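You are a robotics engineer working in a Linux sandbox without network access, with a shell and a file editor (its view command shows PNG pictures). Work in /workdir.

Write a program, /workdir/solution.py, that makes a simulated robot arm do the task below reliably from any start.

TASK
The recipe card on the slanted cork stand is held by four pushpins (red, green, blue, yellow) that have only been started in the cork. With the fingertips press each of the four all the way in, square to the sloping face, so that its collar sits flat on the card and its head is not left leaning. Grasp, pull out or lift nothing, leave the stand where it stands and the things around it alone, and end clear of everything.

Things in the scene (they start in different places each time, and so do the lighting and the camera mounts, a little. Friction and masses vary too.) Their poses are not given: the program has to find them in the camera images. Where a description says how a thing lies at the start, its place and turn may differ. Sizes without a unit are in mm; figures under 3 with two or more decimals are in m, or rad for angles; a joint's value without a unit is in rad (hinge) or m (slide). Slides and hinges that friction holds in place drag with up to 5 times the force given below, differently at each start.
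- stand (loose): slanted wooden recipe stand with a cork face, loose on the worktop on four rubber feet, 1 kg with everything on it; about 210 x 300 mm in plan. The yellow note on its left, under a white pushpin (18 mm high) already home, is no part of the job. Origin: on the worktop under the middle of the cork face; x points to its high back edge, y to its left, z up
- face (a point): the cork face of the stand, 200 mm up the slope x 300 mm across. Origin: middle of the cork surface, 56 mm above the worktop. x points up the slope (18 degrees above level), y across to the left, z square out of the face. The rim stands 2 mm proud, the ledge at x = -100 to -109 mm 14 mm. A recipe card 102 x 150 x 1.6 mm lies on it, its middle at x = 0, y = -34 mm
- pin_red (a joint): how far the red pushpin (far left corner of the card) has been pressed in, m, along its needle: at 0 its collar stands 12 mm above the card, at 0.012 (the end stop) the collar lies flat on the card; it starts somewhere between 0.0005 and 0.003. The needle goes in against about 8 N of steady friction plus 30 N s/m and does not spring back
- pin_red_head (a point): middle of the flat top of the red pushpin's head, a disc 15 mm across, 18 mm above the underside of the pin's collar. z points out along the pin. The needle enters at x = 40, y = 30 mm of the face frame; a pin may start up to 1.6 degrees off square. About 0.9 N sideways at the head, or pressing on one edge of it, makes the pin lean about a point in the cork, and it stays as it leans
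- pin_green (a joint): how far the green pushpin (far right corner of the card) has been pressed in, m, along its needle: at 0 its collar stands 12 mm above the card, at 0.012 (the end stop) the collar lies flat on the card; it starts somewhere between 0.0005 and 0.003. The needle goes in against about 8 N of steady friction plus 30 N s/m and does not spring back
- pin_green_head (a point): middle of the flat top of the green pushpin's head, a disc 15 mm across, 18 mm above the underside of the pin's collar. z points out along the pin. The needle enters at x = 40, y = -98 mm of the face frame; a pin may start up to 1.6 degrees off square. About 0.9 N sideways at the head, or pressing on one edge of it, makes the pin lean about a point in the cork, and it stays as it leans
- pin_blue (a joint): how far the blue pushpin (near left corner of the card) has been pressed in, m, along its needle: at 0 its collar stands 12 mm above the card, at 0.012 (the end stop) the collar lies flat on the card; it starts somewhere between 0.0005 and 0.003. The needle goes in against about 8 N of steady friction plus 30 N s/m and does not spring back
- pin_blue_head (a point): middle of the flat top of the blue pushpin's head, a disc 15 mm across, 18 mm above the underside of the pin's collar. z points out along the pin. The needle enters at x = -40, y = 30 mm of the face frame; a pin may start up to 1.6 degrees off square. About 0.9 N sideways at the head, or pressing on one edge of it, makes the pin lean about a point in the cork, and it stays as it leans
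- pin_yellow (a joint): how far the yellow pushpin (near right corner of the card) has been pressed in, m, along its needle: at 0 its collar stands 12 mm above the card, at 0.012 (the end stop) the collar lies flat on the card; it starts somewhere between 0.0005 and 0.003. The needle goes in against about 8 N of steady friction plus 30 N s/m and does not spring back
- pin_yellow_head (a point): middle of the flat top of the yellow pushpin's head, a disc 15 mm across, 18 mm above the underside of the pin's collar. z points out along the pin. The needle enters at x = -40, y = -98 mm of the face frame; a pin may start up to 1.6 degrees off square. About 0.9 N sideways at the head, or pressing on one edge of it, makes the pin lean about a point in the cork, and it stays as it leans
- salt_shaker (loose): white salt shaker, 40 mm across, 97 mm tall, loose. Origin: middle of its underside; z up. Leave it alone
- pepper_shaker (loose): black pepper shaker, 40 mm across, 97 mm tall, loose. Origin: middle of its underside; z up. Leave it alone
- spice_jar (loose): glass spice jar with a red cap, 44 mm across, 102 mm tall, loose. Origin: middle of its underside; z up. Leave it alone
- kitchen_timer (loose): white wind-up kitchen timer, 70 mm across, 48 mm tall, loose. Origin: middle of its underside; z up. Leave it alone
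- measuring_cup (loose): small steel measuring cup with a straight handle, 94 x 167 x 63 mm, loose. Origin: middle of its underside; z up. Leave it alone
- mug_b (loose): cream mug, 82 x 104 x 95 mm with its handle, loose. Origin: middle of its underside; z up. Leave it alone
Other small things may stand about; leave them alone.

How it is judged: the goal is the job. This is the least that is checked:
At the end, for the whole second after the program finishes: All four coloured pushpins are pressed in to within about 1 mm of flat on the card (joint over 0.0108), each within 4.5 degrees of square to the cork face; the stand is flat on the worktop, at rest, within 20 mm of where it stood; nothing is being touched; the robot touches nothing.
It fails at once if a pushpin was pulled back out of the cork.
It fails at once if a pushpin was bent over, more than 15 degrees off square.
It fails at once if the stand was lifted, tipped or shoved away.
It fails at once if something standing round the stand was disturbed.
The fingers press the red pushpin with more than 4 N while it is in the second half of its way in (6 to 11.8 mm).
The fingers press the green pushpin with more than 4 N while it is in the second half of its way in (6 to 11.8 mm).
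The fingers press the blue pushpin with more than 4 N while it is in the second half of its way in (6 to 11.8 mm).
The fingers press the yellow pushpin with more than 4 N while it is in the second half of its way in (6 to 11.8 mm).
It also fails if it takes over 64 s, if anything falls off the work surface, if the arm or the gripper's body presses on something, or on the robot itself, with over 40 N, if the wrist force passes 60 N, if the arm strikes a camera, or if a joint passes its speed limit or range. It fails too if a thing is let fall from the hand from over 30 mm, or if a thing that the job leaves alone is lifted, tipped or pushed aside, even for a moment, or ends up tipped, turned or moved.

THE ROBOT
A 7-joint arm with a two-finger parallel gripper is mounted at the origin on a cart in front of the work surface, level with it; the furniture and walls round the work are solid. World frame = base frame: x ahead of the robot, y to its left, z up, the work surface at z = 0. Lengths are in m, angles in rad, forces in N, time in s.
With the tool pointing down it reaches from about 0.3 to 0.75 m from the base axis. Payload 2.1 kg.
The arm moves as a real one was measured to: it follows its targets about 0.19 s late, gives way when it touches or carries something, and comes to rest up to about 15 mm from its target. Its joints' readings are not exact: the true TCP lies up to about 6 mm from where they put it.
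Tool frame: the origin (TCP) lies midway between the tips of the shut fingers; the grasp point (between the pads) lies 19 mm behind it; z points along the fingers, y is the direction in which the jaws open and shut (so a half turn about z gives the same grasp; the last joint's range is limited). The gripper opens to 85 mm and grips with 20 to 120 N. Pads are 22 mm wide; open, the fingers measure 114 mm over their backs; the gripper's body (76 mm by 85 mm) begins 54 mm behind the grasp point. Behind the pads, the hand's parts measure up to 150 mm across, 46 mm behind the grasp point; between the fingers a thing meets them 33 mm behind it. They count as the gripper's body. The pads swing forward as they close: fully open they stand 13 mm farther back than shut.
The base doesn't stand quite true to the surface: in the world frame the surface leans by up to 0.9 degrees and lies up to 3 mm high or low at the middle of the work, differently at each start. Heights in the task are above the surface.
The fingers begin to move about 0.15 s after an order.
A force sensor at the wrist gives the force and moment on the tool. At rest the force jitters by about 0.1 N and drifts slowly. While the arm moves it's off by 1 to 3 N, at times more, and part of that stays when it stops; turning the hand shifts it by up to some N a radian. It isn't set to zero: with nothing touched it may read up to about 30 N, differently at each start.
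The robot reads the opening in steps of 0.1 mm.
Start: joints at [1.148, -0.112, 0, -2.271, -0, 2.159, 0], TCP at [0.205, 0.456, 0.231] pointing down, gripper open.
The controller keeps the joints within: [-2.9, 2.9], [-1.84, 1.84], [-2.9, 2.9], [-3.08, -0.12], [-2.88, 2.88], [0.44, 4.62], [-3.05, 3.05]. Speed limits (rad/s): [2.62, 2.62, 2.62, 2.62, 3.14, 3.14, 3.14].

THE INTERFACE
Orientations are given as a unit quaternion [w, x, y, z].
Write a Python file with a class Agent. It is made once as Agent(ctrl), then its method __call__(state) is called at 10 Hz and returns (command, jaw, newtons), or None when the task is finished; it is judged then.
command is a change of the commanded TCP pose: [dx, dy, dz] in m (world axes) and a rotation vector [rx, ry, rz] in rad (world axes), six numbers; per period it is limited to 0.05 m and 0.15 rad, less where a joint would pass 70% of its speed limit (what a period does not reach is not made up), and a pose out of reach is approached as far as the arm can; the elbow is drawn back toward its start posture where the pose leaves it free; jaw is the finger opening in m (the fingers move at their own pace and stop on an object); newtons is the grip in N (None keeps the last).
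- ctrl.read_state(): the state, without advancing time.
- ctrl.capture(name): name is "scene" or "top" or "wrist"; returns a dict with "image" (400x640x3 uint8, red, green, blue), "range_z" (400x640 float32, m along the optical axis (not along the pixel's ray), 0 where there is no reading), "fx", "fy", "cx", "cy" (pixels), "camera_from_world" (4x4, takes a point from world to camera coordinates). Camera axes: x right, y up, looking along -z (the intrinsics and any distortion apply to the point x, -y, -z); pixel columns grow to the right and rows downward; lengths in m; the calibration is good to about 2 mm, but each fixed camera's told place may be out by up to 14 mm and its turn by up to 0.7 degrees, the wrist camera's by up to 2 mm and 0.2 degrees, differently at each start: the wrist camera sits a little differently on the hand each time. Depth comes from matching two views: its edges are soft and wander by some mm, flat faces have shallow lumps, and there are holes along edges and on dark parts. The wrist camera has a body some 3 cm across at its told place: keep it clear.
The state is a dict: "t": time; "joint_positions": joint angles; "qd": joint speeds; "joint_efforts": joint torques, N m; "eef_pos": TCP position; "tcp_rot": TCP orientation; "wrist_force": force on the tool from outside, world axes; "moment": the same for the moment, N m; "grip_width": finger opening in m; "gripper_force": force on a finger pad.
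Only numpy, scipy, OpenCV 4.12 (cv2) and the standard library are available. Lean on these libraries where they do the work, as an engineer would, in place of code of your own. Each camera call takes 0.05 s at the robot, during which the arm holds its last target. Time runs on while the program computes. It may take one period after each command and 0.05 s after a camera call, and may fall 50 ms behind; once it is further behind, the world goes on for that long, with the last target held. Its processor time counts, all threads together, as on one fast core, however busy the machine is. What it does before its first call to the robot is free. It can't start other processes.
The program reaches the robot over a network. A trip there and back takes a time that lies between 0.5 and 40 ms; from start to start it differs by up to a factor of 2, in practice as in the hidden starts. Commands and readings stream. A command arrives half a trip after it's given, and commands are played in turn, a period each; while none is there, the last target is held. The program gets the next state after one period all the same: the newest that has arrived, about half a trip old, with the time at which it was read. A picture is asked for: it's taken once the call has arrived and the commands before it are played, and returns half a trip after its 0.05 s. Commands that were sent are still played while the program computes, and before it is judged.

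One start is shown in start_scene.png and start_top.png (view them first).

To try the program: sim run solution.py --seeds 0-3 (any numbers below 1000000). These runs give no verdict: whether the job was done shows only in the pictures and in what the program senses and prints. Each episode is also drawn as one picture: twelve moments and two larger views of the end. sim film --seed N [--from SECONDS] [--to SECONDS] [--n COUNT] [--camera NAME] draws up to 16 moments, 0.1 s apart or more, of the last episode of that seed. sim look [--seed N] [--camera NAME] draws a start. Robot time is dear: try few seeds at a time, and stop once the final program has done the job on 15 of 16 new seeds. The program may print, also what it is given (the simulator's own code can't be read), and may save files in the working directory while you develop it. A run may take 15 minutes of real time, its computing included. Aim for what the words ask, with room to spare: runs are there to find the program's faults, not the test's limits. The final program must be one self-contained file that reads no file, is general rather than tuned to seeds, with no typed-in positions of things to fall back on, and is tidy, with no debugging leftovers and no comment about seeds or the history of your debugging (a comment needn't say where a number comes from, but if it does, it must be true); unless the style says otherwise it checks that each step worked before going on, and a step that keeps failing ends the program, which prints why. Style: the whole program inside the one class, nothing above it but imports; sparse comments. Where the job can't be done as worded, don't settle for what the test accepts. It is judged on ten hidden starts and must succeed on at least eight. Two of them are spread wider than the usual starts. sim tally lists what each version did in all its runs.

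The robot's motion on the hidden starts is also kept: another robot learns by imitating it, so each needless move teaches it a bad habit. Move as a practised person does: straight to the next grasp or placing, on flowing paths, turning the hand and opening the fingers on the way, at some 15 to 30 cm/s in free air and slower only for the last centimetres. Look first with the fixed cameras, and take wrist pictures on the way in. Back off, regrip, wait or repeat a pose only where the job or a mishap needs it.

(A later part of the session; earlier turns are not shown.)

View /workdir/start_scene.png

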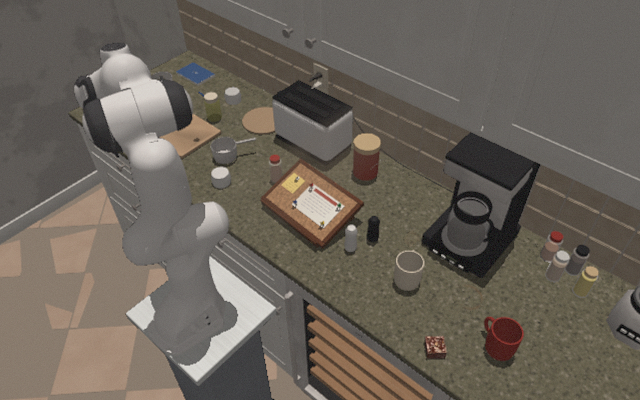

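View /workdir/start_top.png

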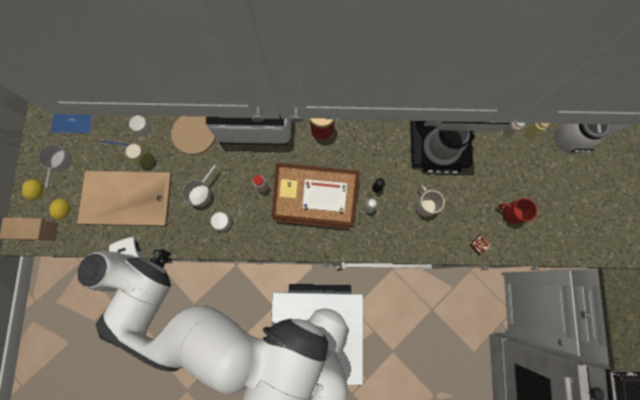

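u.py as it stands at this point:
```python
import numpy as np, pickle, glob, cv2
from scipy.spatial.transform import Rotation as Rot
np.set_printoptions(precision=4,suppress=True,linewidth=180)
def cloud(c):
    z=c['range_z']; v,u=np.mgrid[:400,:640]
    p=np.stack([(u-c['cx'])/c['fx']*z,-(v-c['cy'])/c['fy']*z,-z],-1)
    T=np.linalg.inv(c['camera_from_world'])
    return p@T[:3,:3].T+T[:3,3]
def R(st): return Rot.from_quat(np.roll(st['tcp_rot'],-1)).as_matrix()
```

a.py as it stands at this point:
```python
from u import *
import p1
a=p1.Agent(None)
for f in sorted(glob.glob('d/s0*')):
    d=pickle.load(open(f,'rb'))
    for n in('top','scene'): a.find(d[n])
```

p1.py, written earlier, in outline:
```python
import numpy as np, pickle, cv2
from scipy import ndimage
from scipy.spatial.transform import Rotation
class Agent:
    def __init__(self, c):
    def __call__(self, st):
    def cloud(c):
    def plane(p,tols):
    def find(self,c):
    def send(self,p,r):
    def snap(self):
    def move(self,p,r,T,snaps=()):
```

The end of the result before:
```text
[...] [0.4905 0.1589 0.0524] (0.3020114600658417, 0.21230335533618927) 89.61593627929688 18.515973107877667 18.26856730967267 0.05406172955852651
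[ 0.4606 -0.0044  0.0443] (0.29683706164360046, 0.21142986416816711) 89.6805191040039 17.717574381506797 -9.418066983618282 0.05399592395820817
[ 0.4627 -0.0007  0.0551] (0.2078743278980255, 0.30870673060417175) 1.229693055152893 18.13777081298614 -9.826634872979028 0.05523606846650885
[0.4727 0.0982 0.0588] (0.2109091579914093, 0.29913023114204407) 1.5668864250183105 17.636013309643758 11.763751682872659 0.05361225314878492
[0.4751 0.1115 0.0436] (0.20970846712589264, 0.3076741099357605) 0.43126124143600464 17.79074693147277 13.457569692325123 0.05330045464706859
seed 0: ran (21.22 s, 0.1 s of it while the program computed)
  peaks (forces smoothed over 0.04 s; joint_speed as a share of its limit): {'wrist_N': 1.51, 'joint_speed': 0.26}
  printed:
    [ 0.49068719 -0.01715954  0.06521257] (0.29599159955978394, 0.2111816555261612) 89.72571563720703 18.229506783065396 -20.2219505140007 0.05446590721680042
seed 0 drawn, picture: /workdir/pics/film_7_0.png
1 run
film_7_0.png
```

```bash
cd /workdir; cat > a.py <<'E'
from u import *
log,pics,o,F=pickle.load(open('d/p1.pkl','rb'))
rows=[]
for i in (0,2,3,5):
    c=pics[i][0];P=(cloud(c)-o)@F
    h=cv2.applyColorMap(np.clip((P[...,2]+.01)/.08*255,0,255).astype('u1'),cv2.COLORMAP_TURBO);h[c['range_z']==0]=0
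    rows.append(np.hstack([c['image'][...,::-1],h]))
cv2.imwrite('o.png',np.vstack(rows))
for c,s0,s1 in pics:
    T=np.linalg.inv(c['camera_from_world']);print(s0['t'],s1['t'],[R(s).T@(T[:3,3]-s['eef_pos']) for s in(s0,s1)], c.keys())
for st,cp,cq in log[::2]:
    print('%.2f'%st['t'],((cp-o)@F*1e3).round(1),((st['eef_pos']-cp)@F*1e3).round(2),(np.degrees((Rot.from_matrix(R(st))*Rot.from_quat(cq).inv()).as_rotvec())@F).round(2),(st['wrist_force']@F).round(1))
print(log[-1][0])
E
python3 a.py
```

View /workdir/o.png

View /workdir/pics/film_7_0.png

```text
1.9667 2.0417 [array([-0.0678, -0.0195, -0.1421]), array([-0.075 , -0.0332, -0.1464])] dict_keys(['image', 'range_z', 'fx', 'fy', 'cx', 'cy', 'camera_from_world'])
2.3417 2.4167 [array([-0.0681, -0.0221, -0.142 ]), array([-0.0742, -0.0286, -0.1466])] dict_keys(['image', 'range_z', 'fx', 'fy', 'cx', 'cy', 'camera_from_world'])
3.3167 3.3917 [array([-0.07  , -0.0242, -0.1435]), array([-0.0701, -0.0243, -0.1435])] dict_keys(['image', 'range_z', 'fx', 'fy', 'cx', 'cy', 'camera_from_world'])
5.1917 5.2667 [array([-0.07  , -0.0242, -0.1435]), array([-0.07  , -0.0242, -0.1435])] dict_keys(['image', 'range_z', 'fx', 'fy', 'cx', 'cy', 'camera_from_world'])
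7.0667 7.1417 [array([-0.07  , -0.0242, -0.1435]), array([-0.07  , -0.0243, -0.1435])] dict_keys(['image', 'range_z', 'fx', 'fy', 'cx', 'cy', 'camera_from_world'])
8.9417 9.0167 [array([-0.07  , -0.0242, -0.1435]), array([-0.07  , -0.0242, -0.1435])] dict_keys(['image', 'range_z', 'fx', 'fy', 'cx', 'cy', 'camera_from_world'])
10.8167 10.8917 [array([-0.0699, -0.0241, -0.1435]), array([-0.0702, -0.0246, -0.1436])] dict_keys(['image', 'range_z', 'fx', 'fy', 'cx', 'cy', 'camera_from_world'])
0.00 [-355.7  345.3  293.4] [-1.81  1.76  0.83] [0.06 0.08 0.43] [-1.6  4.9 -7.3]
0.37 [-342.2  332.1  287.2] [-15.36  14.87   7.02] [0.55 0.64 3.66] [-1.8  5.  -7.2]
0.57 [-317.5  308.1  275.8] [-36.33  34.8   13.78] [0.66 1.78 8.44] [-2.9  6.3 -8.2]
0.77 [-284.   275.7  260.5] [-51.63  52.91  17.73] [ 0.61  2.92 12.17] [-3.2  4.3 -5. ]
0.97 [-244.4  237.2  242.3] [-59.45  64.78  21.88] [ 0.8   3.46 14.85] [-3.3  3.8 -8.1]
1.17 [-201.1  195.2  222.4] [-63.96  70.71  25.42] [ 1.    3.81 16.57] [-1.   5.1 -8.4]
1.37 [-156.5  151.9  201.9] [-65.85  71.84  27.02] [ 1.15  4.05 17.35] [-2.8  7.5 -8.1]
1.57 [-113.1  109.8  182. ] [-65.14  68.98  27.03] [ 1.3   4.12 17.17] [-2.2  4.7 -6.8]
1.77 [-73.5  71.3 163.8] [-61.68  62.76  25.79] [ 1.43  3.93 16.05] [-3.   7.  -7.9]
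1.97 [-40.1  38.9 148.4] [-55.18  53.14  24.06] [ 1.48  3.45 13.98] [ 0.7  3.8 -8.4]
2.24 [-15.4  14.9 137.1] [-41.48  34.51  19.9 ] [1.25 2.56 9.83] [-0.5  4.2 -7.2]
2.52 [ -1.8   1.8 130.8] [-28.65  17.74  10.97] [0.8  1.74 5.28] [-1.2  3.  -7.9]
2.72 [  0.  -0. 130.] [-17.63   7.1    5.  ] [0.39 1.41 2.44] [-1.4  5.9 -8.4]
2.92 [  0.  -0. 130.] [-9.18 -1.26  0.64] [0.04 1.16 0.69] [-0.2  4.4 -7.8]
3.12 [  0.  -0. 130.] [-7.59 -2.79 -0.42] [-0.2   1.03  0.54] [-0.9  4.6 -7.7]
3.32 [  1.1   0.8 127.9] [-8.27 -3.49  2.11] [-0.42  0.84  0.71] [-0.7  4.3 -7.5]
3.59 [  8.6   6.5 113.8] [-14.83  -9.74  16.33] [-0.64  0.61  0.78] [-1.3  4.6 -7. ]
3.79 [20.  15.  92.5] [-23.3  -16.04  33.25] [-0.5   0.28  0.81] [-1.   3.9 -6.8]
3.99 [31.4 23.5 71.2] [-26.46 -18.59  40.37] [-0.39  0.07  0.87] [-1.5  5.1 -6.3]
4.19 [38.9 29.2 57.1] [-23.06 -15.53  32.98] [-0.38  0.24  0.74] [ 0.2  3.7 -7.4]
4.39 [40. 30. 55.] [-14.36  -8.11  13.83] [-0.42  0.62  0.56] [-2.   5.1 -7.4]
4.59 [40. 30. 55.] [-8.93 -3.64  1.09] [-0.52  0.94  0.46] [-0.7  4.7 -8.3]
4.79 [40. 30. 55.] [-7.22 -2.76 -0.77] [-0.55  0.96  0.44] [-1.1  4.4 -7.4]
4.99 [40. 30. 55.] [-6.79 -2.67 -0.6 ] [-0.54  0.92  0.43] [-1.   4.4 -7.3]
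5.19 [40.  26.4 55. ] [-6.79  0.92 -0.6 ] [-0.54  0.93  0.43] [-1.1  4.4 -7.3]
5.47 [40.   2.4 55. ] [-6.63 24.51 -0.65] [-0.55  0.93  0.37] [-1.4  4.5 -7.2]
5.67 [ 40. -34.  55.] [-3.61 52.07 -1.67] [-0.79  0.86 -0.18] [-0.1  5.7 -6.6]
5.87 [ 40.  -70.4  55. ] [-0.44 60.2  -6.23] [-1.01  0.94 -0.17] [-0.1  3.9 -7.6]
6.07 [ 40.  -94.4  55. ] [ 0.67 44.11 -8.41] [-1.04  1.13 -0.31] [-1.2  5.2 -6.7]
6.27 [ 40. -98.  55.] [ 0.16 14.51 -7.26] [-0.98  1.16 -0.37] [-1.9  2.8 -6.9]
6.47 [ 40. -98.  55.] [-0.98  0.39 -5.96] [-0.9   1.15 -0.31] [-1.3  3.7 -7.2]
6.67 [ 40. -98.  55.] [-1.48 -0.23 -5.66] [-0.85  1.13 -0.24] [-0.9  4.5 -7.3]
6.87 [ 40. -98.  55.] [-1.54  0.02 -5.66] [-0.81  1.14 -0.23] [-1.   4.6 -7.2]
7.07 [ 37.8 -98.   55. ] [ 0.71  0.15 -5.63] [-0.78  1.15 -0.23] [-1.1  4.6 -7.2]
7.34 [ 22.7 -98.   55. ] [15.48  0.11 -5.72] [-0.77  1.14 -0.22] [-0.6  4.5 -7.3]
7.54 [  0. -98.  55.] [31.76  0.52 -6.81] [-0.64  1.21 -0.16] [-0.4  5.1 -7.5]
7.74 [-22.7 -98.   55. ] [36.31  1.05 -8.27] [-0.3   1.41 -0.02] [-1.2  4.9 -7. ]
7.94 [-37.8 -98.   55. ] [27.57  0.77 -8.53] [-0.18  1.53  0.22] [-1.3  4.8 -6.4]
8.14 [-40. -98.  55.] [ 8.58  0.75 -7.61] [-0.13  1.56  0.25] [-1.9  3.8 -7.1]
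8.34 [-40. -98.  55.] [-2.14  0.54 -6.09] [-0.1   1.53  0.22] [-1.3  4.  -6.6]
8.54 [-40. -98.  55.] [-2.71  0.36 -4.95] [-0.09  1.4   0.2 ] [-1.   4.5 -7.3]
8.74 [-40. -98.  55.] [-2.62  0.31 -4.87] [-0.09  1.39  0.19] [-0.9  4.4 -7.2]
8.94 [-40.  -94.4  55. ] [-2.62 -3.26 -4.87] [-0.09  1.39  0.19] [-0.9  4.5 -7.3]
9.22 [-40.  -70.4  55. ] [ -2.7  -26.75  -4.85] [-0.1   1.38  0.18] [-1.   3.7 -7.5]
9.42 [-40. -34.  55.] [ -4.59 -51.29  -4.45] [-0.08  1.3   0.15] [-0.7  3.5 -6.6]
9.62 [-40.    2.4  55. ] [ -5.85 -55.85  -1.54] [0.24 0.62 0.25] [ 1.   4.8 -7.1]
9.82 [-40.   26.4  55. ] [ -5.62 -41.12   2.54] [ 0.65 -0.25  0.38] [-1.   4.6 -8. ]
10.02 [-40.  30.  55.] [ -6.21 -13.29   3.54] [ 0.68 -0.31  0.41] [-2.2  5.9 -8.2]
10.22 [-40.  30.  55.] [-5.07  0.69  2.51] [ 0.73 -0.21  0.29] [-1.6  5.1 -7.1]
10.42 [-40.  30.  55.] [-4.77  1.78  1.11] [ 0.74 -0.06  0.2 ] [-1.   4.5 -7.1]
10.62 [-40.  30.  55.] [-5.04  1.83  0.91] [ 0.7  -0.06  0.2 ] [-1.   4.5 -7.2]
10.82 [-39.8  30.   55. ] [-4.63  0.61  0.81] [ 0.63 -0.1   0.16] [-1.   4.1 -7.2]
11.09 [-38.8  30.   55. ] [-5.18 -0.43  0.76] [ 0.6  -0.14  0.12] [-1.   4.5 -7.3]
11.29 [-36.9  30.   55. ] [-6.67 -0.25  0.86] [ 0.61 -0.14  0.12] [-1.3  4.3 -7.3]
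11.49 [-34.6  30.   55. ] [-7.57 -0.22  0.98] [ 0.61 -0.15  0.07] [-1.4  4.6 -7.8]
11.69 [-32.2  30.   55. ] [-7.92 -0.13  1.05] [ 0.61 -0.16 -0.05] [-1.   4.1 -6.9]
11.89 [-30.1  30.   55. ] [-7.75  0.02  1.07] [ 0.6  -0.17 -0.19] [-0.8  4.1 -7.7]
12.09 [-28.6  30.   55. ] [-7.04  0.18  1.06] [ 0.6  -0.18 -0.31] [-0.8  4.7 -7.6]
12.29 [-28.  30.  55.] [-5.79  0.33  1.  ] [ 0.6  -0.18 -0.42] [-1.2  4.6 -7.4]
12.49 [-28.6  30.   55. ] [-4.1   0.49  0.92] [ 0.61 -0.17 -0.49] [-1.2  4.8 -7.2]
12.69 [-30.1  30.   55. ] [-2.47  0.61  0.8 ] [ 0.63 -0.14 -0.47] [-1.1  4.5 -7.3]
12.89 [-32.2  30.   55. ] [-0.61  0.76  0.71] [ 0.63 -0.13 -0.3 ] [-1.1  4.5 -7.3]
13.09 [-34.6  30.   55. ] [1.39 1.02 0.56] [ 0.62 -0.13 -0.03] [-0.9  4.7 -7.3]
13.29 [-36.9  30.   55. ] [3.12 1.47 0.37] [ 0.6  -0.14  0.12] [-1.   4.4 -7.5]
13.49 [-38.8  30.   55. ] [3.65 1.91 0.07] [ 0.55 -0.1   0.15] [-1.4  4.5 -7.1]
13.69 [-39.8  30.   55. ] [ 2.42  1.86 -0.55] [0.48 0.02 0.16] [-1.   4.6 -7.2]
13.89 [-40.   30.2  55. ] [ 0.84  1.6  -1.01] [0.42 0.11 0.16] [-1.   4.5 -7.4]
14.09 [-40.   31.2  55. ] [ 0.15  0.49 -1.18] [0.4  0.15 0.16] [-1.1  4.5 -7.1]
14.29 [-40.   33.1  55. ] [-0.05 -0.95 -1.12] [0.41 0.14 0.15] [-1.   4.7 -7.2]
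14.49 [-40.   35.4  55. ] [-0.66 -1.93 -0.94] [0.45 0.12 0.15] [-1.   4.6 -7.1]
14.69 [-40.   37.8  55. ] [-1.54 -2.39 -0.7 ] [0.51 0.1  0.15] [-1.   4.4 -7.3]
14.89 [-40.   39.9  55. ] [-2.53 -2.42 -0.43] [0.57 0.08 0.14] [-1.   4.1 -7.5]
15.09 [-40.   41.4  55. ] [-3.48 -1.94 -0.17] [0.64 0.06 0.14] [-1.3  4.6 -7.1]
15.29 [-40.  42.  55.] [-4.25 -0.91  0.06] [0.69 0.04 0.13] [-1.2  4.6 -7.3]
15.49 [-40.   41.4  55. ] [-4.48  0.62  0.27] [0.7  0.03 0.13] [-1.1  4.3 -7.1]
15.69 [-40.   39.9  55. ] [-4.35  2.2   0.34] [0.7  0.02 0.12] [-1.   4.3 -7.5]
15.89 [-40.   37.8  55. ] [-3.93  3.45  0.26] [0.67 0.01 0.02] [-0.9  4.5 -7.4]
16.09 [-40.   35.4  55. ] [-3.26  4.39  0.1 ] [ 0.63  0.01 -0.15] [-0.8  4.8 -7.2]
16.29 [-40.   33.1  55. ] [-2.45  4.94 -0.1 ] [ 0.57  0.01 -0.38] [-0.8  4.3 -7.2]
16.49 [-40.   31.2  55. ] [-1.62  4.99 -0.31] [ 0.52  0.01 -0.62] [-1.   4.6 -7.2]
16.69 [-40.   30.2  55. ] [-0.88  4.46 -0.49] [ 0.46  0.01 -0.84] [-1.5  4.7 -7.2]
16.89 [-40.   30.   55.2] [-0.36  3.43 -0.78] [ 0.42  0.01 -1.  ] [-0.6  4.6 -7.4]
17.09 [-40.   30.   56.2] [-0.25  2.92 -1.97] [ 0.41  0.02 -1.07] [-0.9  4.5 -7.1]
17.29 [-40.   30.   58.1] [-0.32  3.07 -3.81] [ 0.42  0.02 -1.03] [-1.   4.4 -7.3]
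17.49 [-40.   30.   60.4] [-0.42  3.32 -6.05] [ 0.44  0.03 -0.86] [-1.   4.5 -7.5]
17.69 [-40.   30.   62.8] [-0.53  3.57 -8.38] [ 0.46  0.03 -0.61] [-1.3  4.3 -7.4]
17.89 [-40.   30.   64.9] [ -0.52   3.55 -10.01] [ 0.4   0.05 -0.37] [-1.2  4.9 -7.5]
18.09 [-40.   30.   66.4] [ 0.42  3.77 -9.51] [ 0.35  0.01 -0.32] [-1.1  4.4 -7. ]
18.29 [-40.  30.  67.] [ 1.1   4.   -7.94] [ 0.32 -0.04 -0.29] [-0.7  4.5 -7.3]
18.49 [-40.   30.   66.4] [ 1.09  3.92 -6.03] [ 0.3  -0.07 -0.28] [-0.9  4.4 -7.2]
18.69 [-40.   30.   64.9] [ 0.92  3.76 -4.21] [ 0.3  -0.08 -0.28] [-1.   4.5 -7.3]
18.89 [-40.   30.   62.8] [ 0.56  3.62 -2.23] [ 0.28 -0.05 -0.28] [-0.8  4.5 -7.3]
19.09 [-40.   30.   60.4] [ 0.09  3.45 -0.03] [ 0.27 -0.01 -0.27] [-0.9  4.2 -7.5]
19.29 [-40.   30.   58.1] [-0.47  3.25  2.06] [ 0.25  0.04 -0.27] [-1.   4.4 -7.3]
19.49 [-40.   30.   56.2] [-1.03  3.07  3.62] [ 0.23  0.1  -0.26] [-0.8  4.4 -7.3]
19.69 [-40.   30.   55.2] [-2.34  2.71  3.41] [0.12 0.25 0.04] [-1.1  4.5 -7.5]
19.89 [-40.  30.  55.] [-3.54  1.46  1.93] [-0.05  0.4   0.23] [-1.3  4.2 -7.2]
{'t': 19.8917, 'joint_positions': array([-0.0896, -0.102 ,  0.135 , -2.7862, -0.514 ,  2.9453,  0.8864]), 'qd': array([-0.0139,  0.0191,  0.0018, -0.0014, -0.0384, -0.0012,  0.0229]), 'joint_efforts': array([ -0.9435, -20.7669,  -0.7942,  17.3865,  -0.0364,   3.096 ,   0.3134]), 'eef_pos': array([0.446 , 0.0323, 0.0971]), 'tcp_rot': array([ 0.0231,  0.9735, -0.171 ,  0.1502]), 'wrist_force': array([ 2.4431,  3.6757, -7.2438]), 'moment': array([0.2742, 0.3683, 0.046 ]), 'gripper_force': 0.0, 'grip_width': 0.0}
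```

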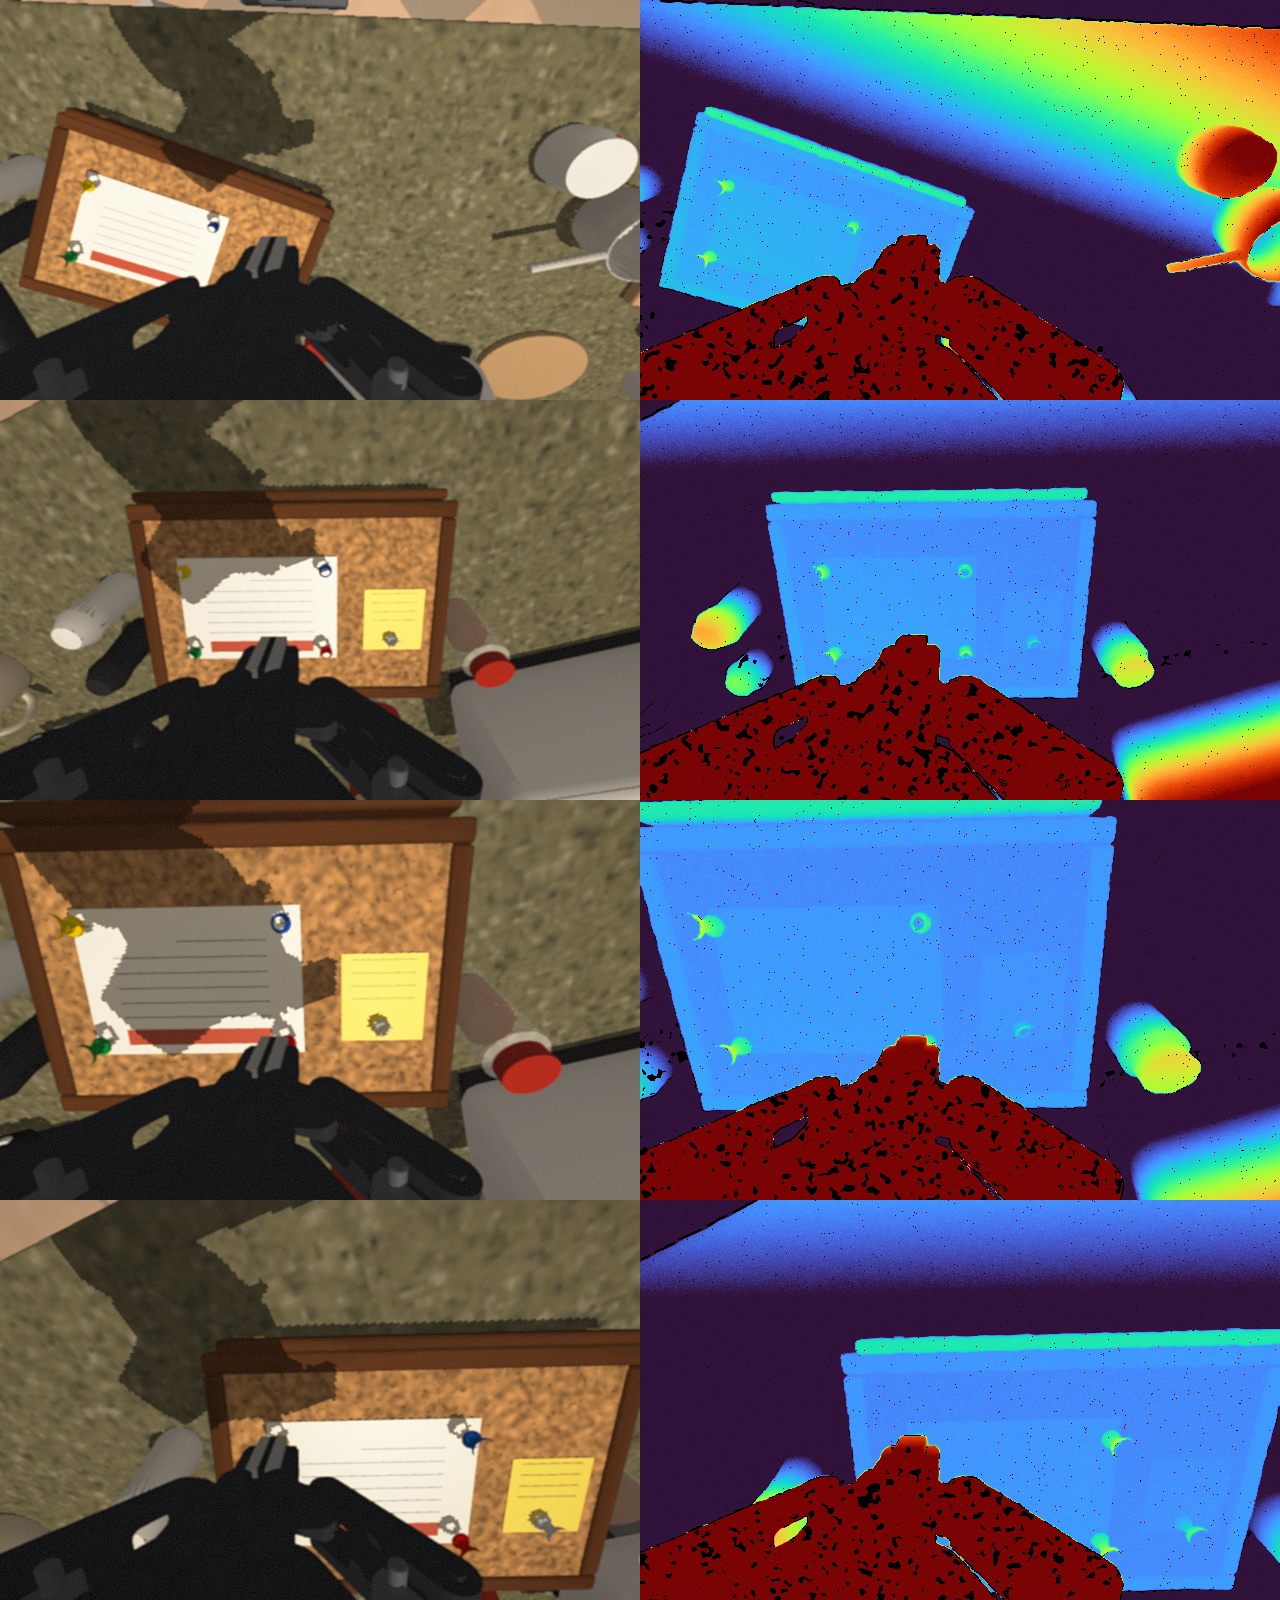

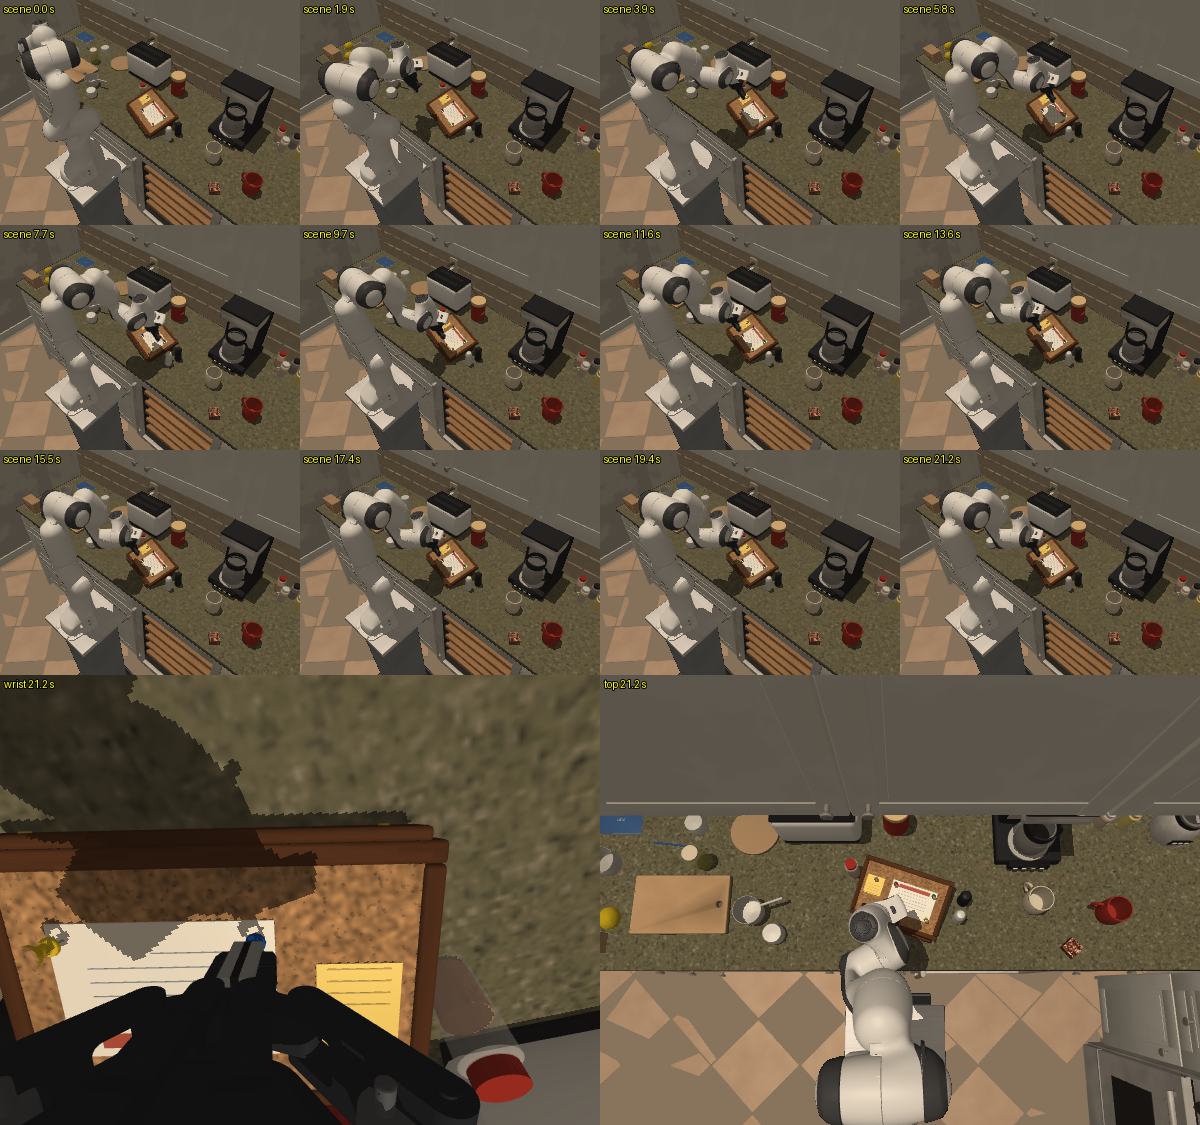

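```bash
cd /workdir; cat > a.py <<'E'
from u import *
log,pics,o,F=pickle.load(open('d/p1.pkl','rb'))
rows=[]
for i,u,v in ((3,70,125),(3,280,122),(3,100,245),(5,470,238),(3,272,255),(2,325,170)):
    c=pics[i][0];P=(cloud(c)-o)@F
    h=cv2.applyColorMap(np.clip((P[...,2])/.08*255,0,255).astype('u1'),cv2.COLORMAP_TURBO);h[c['range_z']==0]=0
    rows.append(np.vstack([cv2.resize(im[v-28:v+28,u-28:u+28],None,fx=5,fy=5,interpolation=0) for im in(c['image'][...,::-1],h)]))
top=np.hstack(rows)
# fingertip cloud in tool frame
c,s,_=pics[2];P=((cloud(c)-s['eef_pos'])@R(s));ok=(c['range_z']>0)&(abs(P[...,2])<.03);q=P[ok]*1e3
ims=[]
for a,b in((0,2),(1,2),(0,1)):
    im=np.full((560,560,3),255,'u1')
    for k in range(-25,26,5):
        col=(0,0,255) if k==0 else (210,)*3
        cv2.line(im,(280+k*10,0),(280+k*10,560),col);cv2.line(im,(0,280+k*10),(560,280+k*10),col)
    for p in q: cv2.circle(im,(int(280+p[a]*10),int(280+p[b]*10)),1,(0,0,0),-1)
    ims.append(im)
cv2.imwrite('o.png',np.vstack([top,np.hstack(ims)]))
E
python3 a.py
```

View /workdir/o.png

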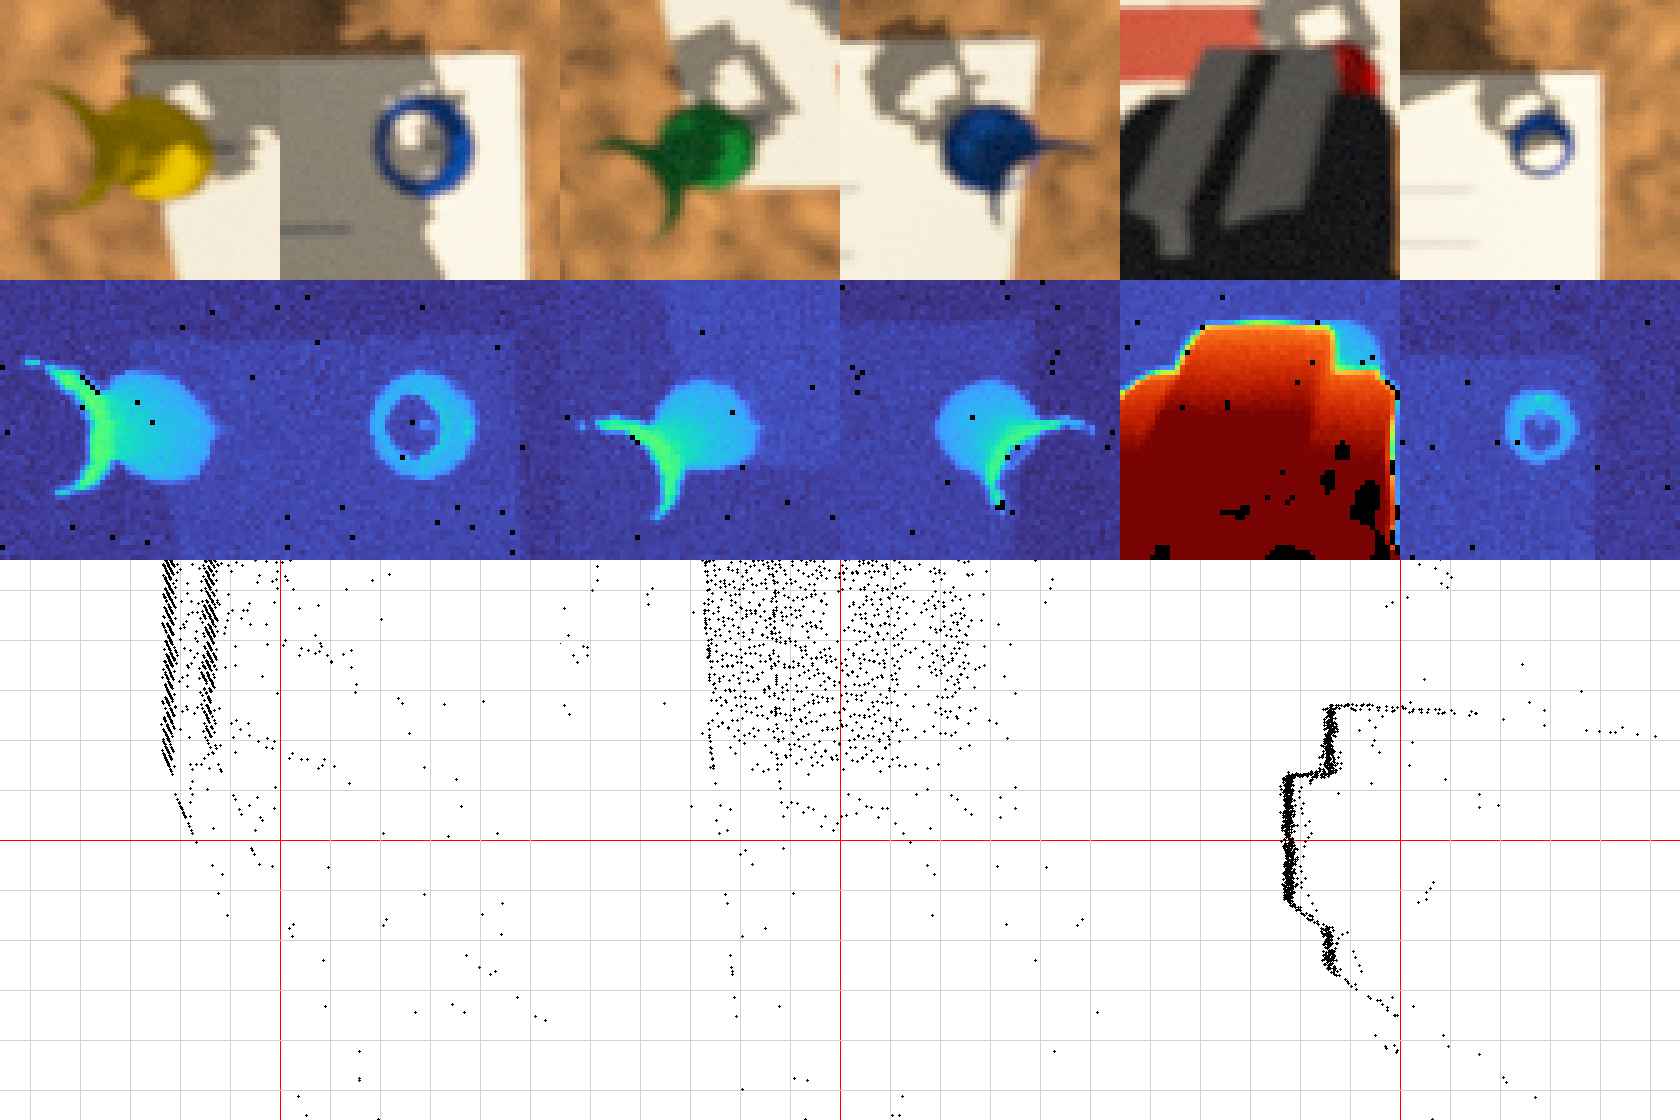

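```bash
cd /workdir; cat > v.py <<'E'
from u import *
from scipy import ndimage
from scipy.optimize import least_squares
import p1
plane=p1.Agent.plane
def sample(c,img,pts):
    T=c['camera_from_world'];q=pts@T[:3,:3].T+T[:3,3]
    u=c['cx']-c['fx']*q[...,0]/q[...,2];v=c['cy']+c['fy']*q[...,1]/q[...,2]
    return cv2.remap(img.astype('f4'),u.astype('f4'),v.astype('f4'),cv2.INTER_LINEAR)
H=np.array([.051,.075])
def card(c,o,F,coarse):
    P=cloud(c);L=(P-o)@F;rgb=c['image'].astype('f4')+1;ok=c['range_z']>0
    on=ok&(abs(L[...,0])<.085)&(abs(L[...,1]-.034)<.135)&(abs(L[...,2])<.02)
    m,n=plane(P[on][::7],(.006,.003,.002))
    flat=on&(abs((P-m)@n)<.003)
    pale=rgb[...,2]/rgb[...,0]
    thr=cv2.threshold(np.clip(pale[flat]*200,0,255).astype('u1'),0,255,cv2.THRESH_OTSU)[0]/200
    white=flat&(pale>thr)
    m,n=plane((P[flat]+np.outer(~white[flat],n)*.0016)[::3],(.0015,.001,.001))
    m2,n2=plane(P[white],(.001,.001))
    y=np.cross(n,F[:,0]);y/=np.linalg.norm(y);F=np.c_[np.cross(y,n),y,n];o=o+n*np.median((P[white]-o)@n)
    if coarse:
        lab,_=ndimage.label(ndimage.binary_opening(ndimage.binary_closing(white)))
        q=((P[(lab==np.bincount(lab[lab>0]).argmax())&white]-o)@F)[:,:2]
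        (a,b),sz,ang=cv2.minAreaRect(q.astype('f4'));print(sz,ang)
        o=o+F@[a,b,0];F=F@Rot.from_euler('z',(ang+45)%90-45,degrees=True).as_matrix()
    raised=ndimage.binary_dilation(ok&((P-o)@n>.005),iterations=2)
    d=np.arange(-.005,.00501,.0002);E=[];N=[];D=[]
    for ax in(0,1):
      for sg in(-1,1):
        t=np.arange(-H[1-ax]+.003,H[1-ax]-.002,.001);g=np.zeros((len(t),len(d),3));g[...,ax]=sg*(H[ax]+d);g[...,1-ax]=t[:,None]
        s=sample(c,np.dstack([rgb[...,2],pale,~raised]),o+g@F.T)
        gr=-ndimage.gaussian_filter1d(s[...,0],2.5,axis=1,order=1);k=gr.argmax(1);i=np.arange(len(t))
        good=(s[...,2].min(1)>.99)&(s[:,-5:,1].mean(1)<thr)&(s[i,np.maximum(k-6,0),1]>thr)
        E+=list(g[i,k,:2][good]);N+=[np.eye(2)[ax]*sg]*good.sum();D+=[H[ax]]*good.sum()
    E,N,D=map(np.array,(E,N,D))
    A=np.c_[N,N[:,1]*E[:,0]-N[:,0]*E[:,1]];b=(E*N).sum(1)-D
    r=least_squares(lambda x:A@x-b,np.zeros(3),loss='soft_l1',f_scale=.0003)
    print('thr',thr,'tiltdiff',np.degrees(n2@F)[:2],[(int(((N@e)>.5).sum()),round(-1e3*np.median(r.fun[(N@e)>.5]),2)) for e in([-1,0],[1,0],[0,-1],[0,1]) if ((N@e)>.5).any()])
    return o+F@[*r.x[:2],0],F@Rot.from_rotvec([0,0,r.x[2]]).as_matrix()
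if __name__=='__main__':
    log,pics,o,F=pickle.load(open('d/p1.pkl','rb'))
    o=o+F@[0,-.034,.0016];o0,F0=o,F
    for i in(2,0,1,2,3,4,5,6):
        o,F=card(pics[i][0],o,F,o is o0);print(i,(o-o0)@F0*1e3,np.degrees(Rot.from_matrix(F0.T@F).as_rotvec()))
E
python3 v.py
```

```text
(0.10389227420091629, 0.15204103291034698) 1.329022765159607
thr 0.635 tiltdiff [-0.0502  0.0586] [(126, np.float64(0.08)), (40, np.float64(0.45)), (62, np.float64(0.34)), (72, np.float64(0.25))]
2 [ 7.9943 -4.1684  5.0788] [-0.1987 -0.4486  1.3065]
thr 0.65 tiltdiff [-0.0515 -0.0068] [(145, np.float64(0.18)), (77, np.float64(0.5)), (60, np.float64(0.48)), (69, np.float64(0.16))]
0 [ 9.9743 -4.2384  7.1555] [-0.2227 -0.7504  1.4136]
thr 0.645 tiltdiff [0.1279 0.0671] [(127, np.float64(0.02)), (24, np.float64(0.39)), (59, np.float64(0.2)), (23, np.float64(0.59))]
1 [ 8.8154 -4.6665  5.9939] [-0.1773 -0.7514  1.4011]
thr 0.64 tiltdiff [0.023  0.0529] [(127, np.float64(0.13)), (40, np.float64(0.4)), (61, np.float64(0.32)), (72, np.float64(0.24))]
2 [ 8.0011 -4.1663  5.0885] [-0.2034 -0.5218  1.3123]
thr 0.615 tiltdiff [0.0342 0.0367] [(125, np.float64(0.07)), (88, np.float64(0.11)), (67, np.float64(0.21)), (75, np.float64(0.19))]
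3 [ 7.0866 -2.3242  4.5977] [-0.0207 -0.443   1.5137]
thr 0.63 tiltdiff [0.0498 0.0572] [(124, np.float64(0.16)), (114, np.float64(0.04)), (69, np.float64(0.04)), (66, np.float64(0.17))]
4 [ 6.2695 -2.7183  3.637 ] [-0.0444 -0.2674  1.4953]
thr 0.635 tiltdiff [-0.0045  0.0443] [(145, np.float64(0.01)), (4, np.float64(0.13)), (63, np.float64(0.02))]
5 [ 5.4311 -1.1693  3.9516] [ 0.1165 -0.2225  1.551 ]
thr 0.64 tiltdiff [0.1067 0.0332] [(145, np.float64(0.01)), (41, np.float64(0.03)), (10, np.float64(0.18))]
6 [ 5.6166 -0.9742  4.7808] [ 0.1854 -0.4392  1.3806]
```

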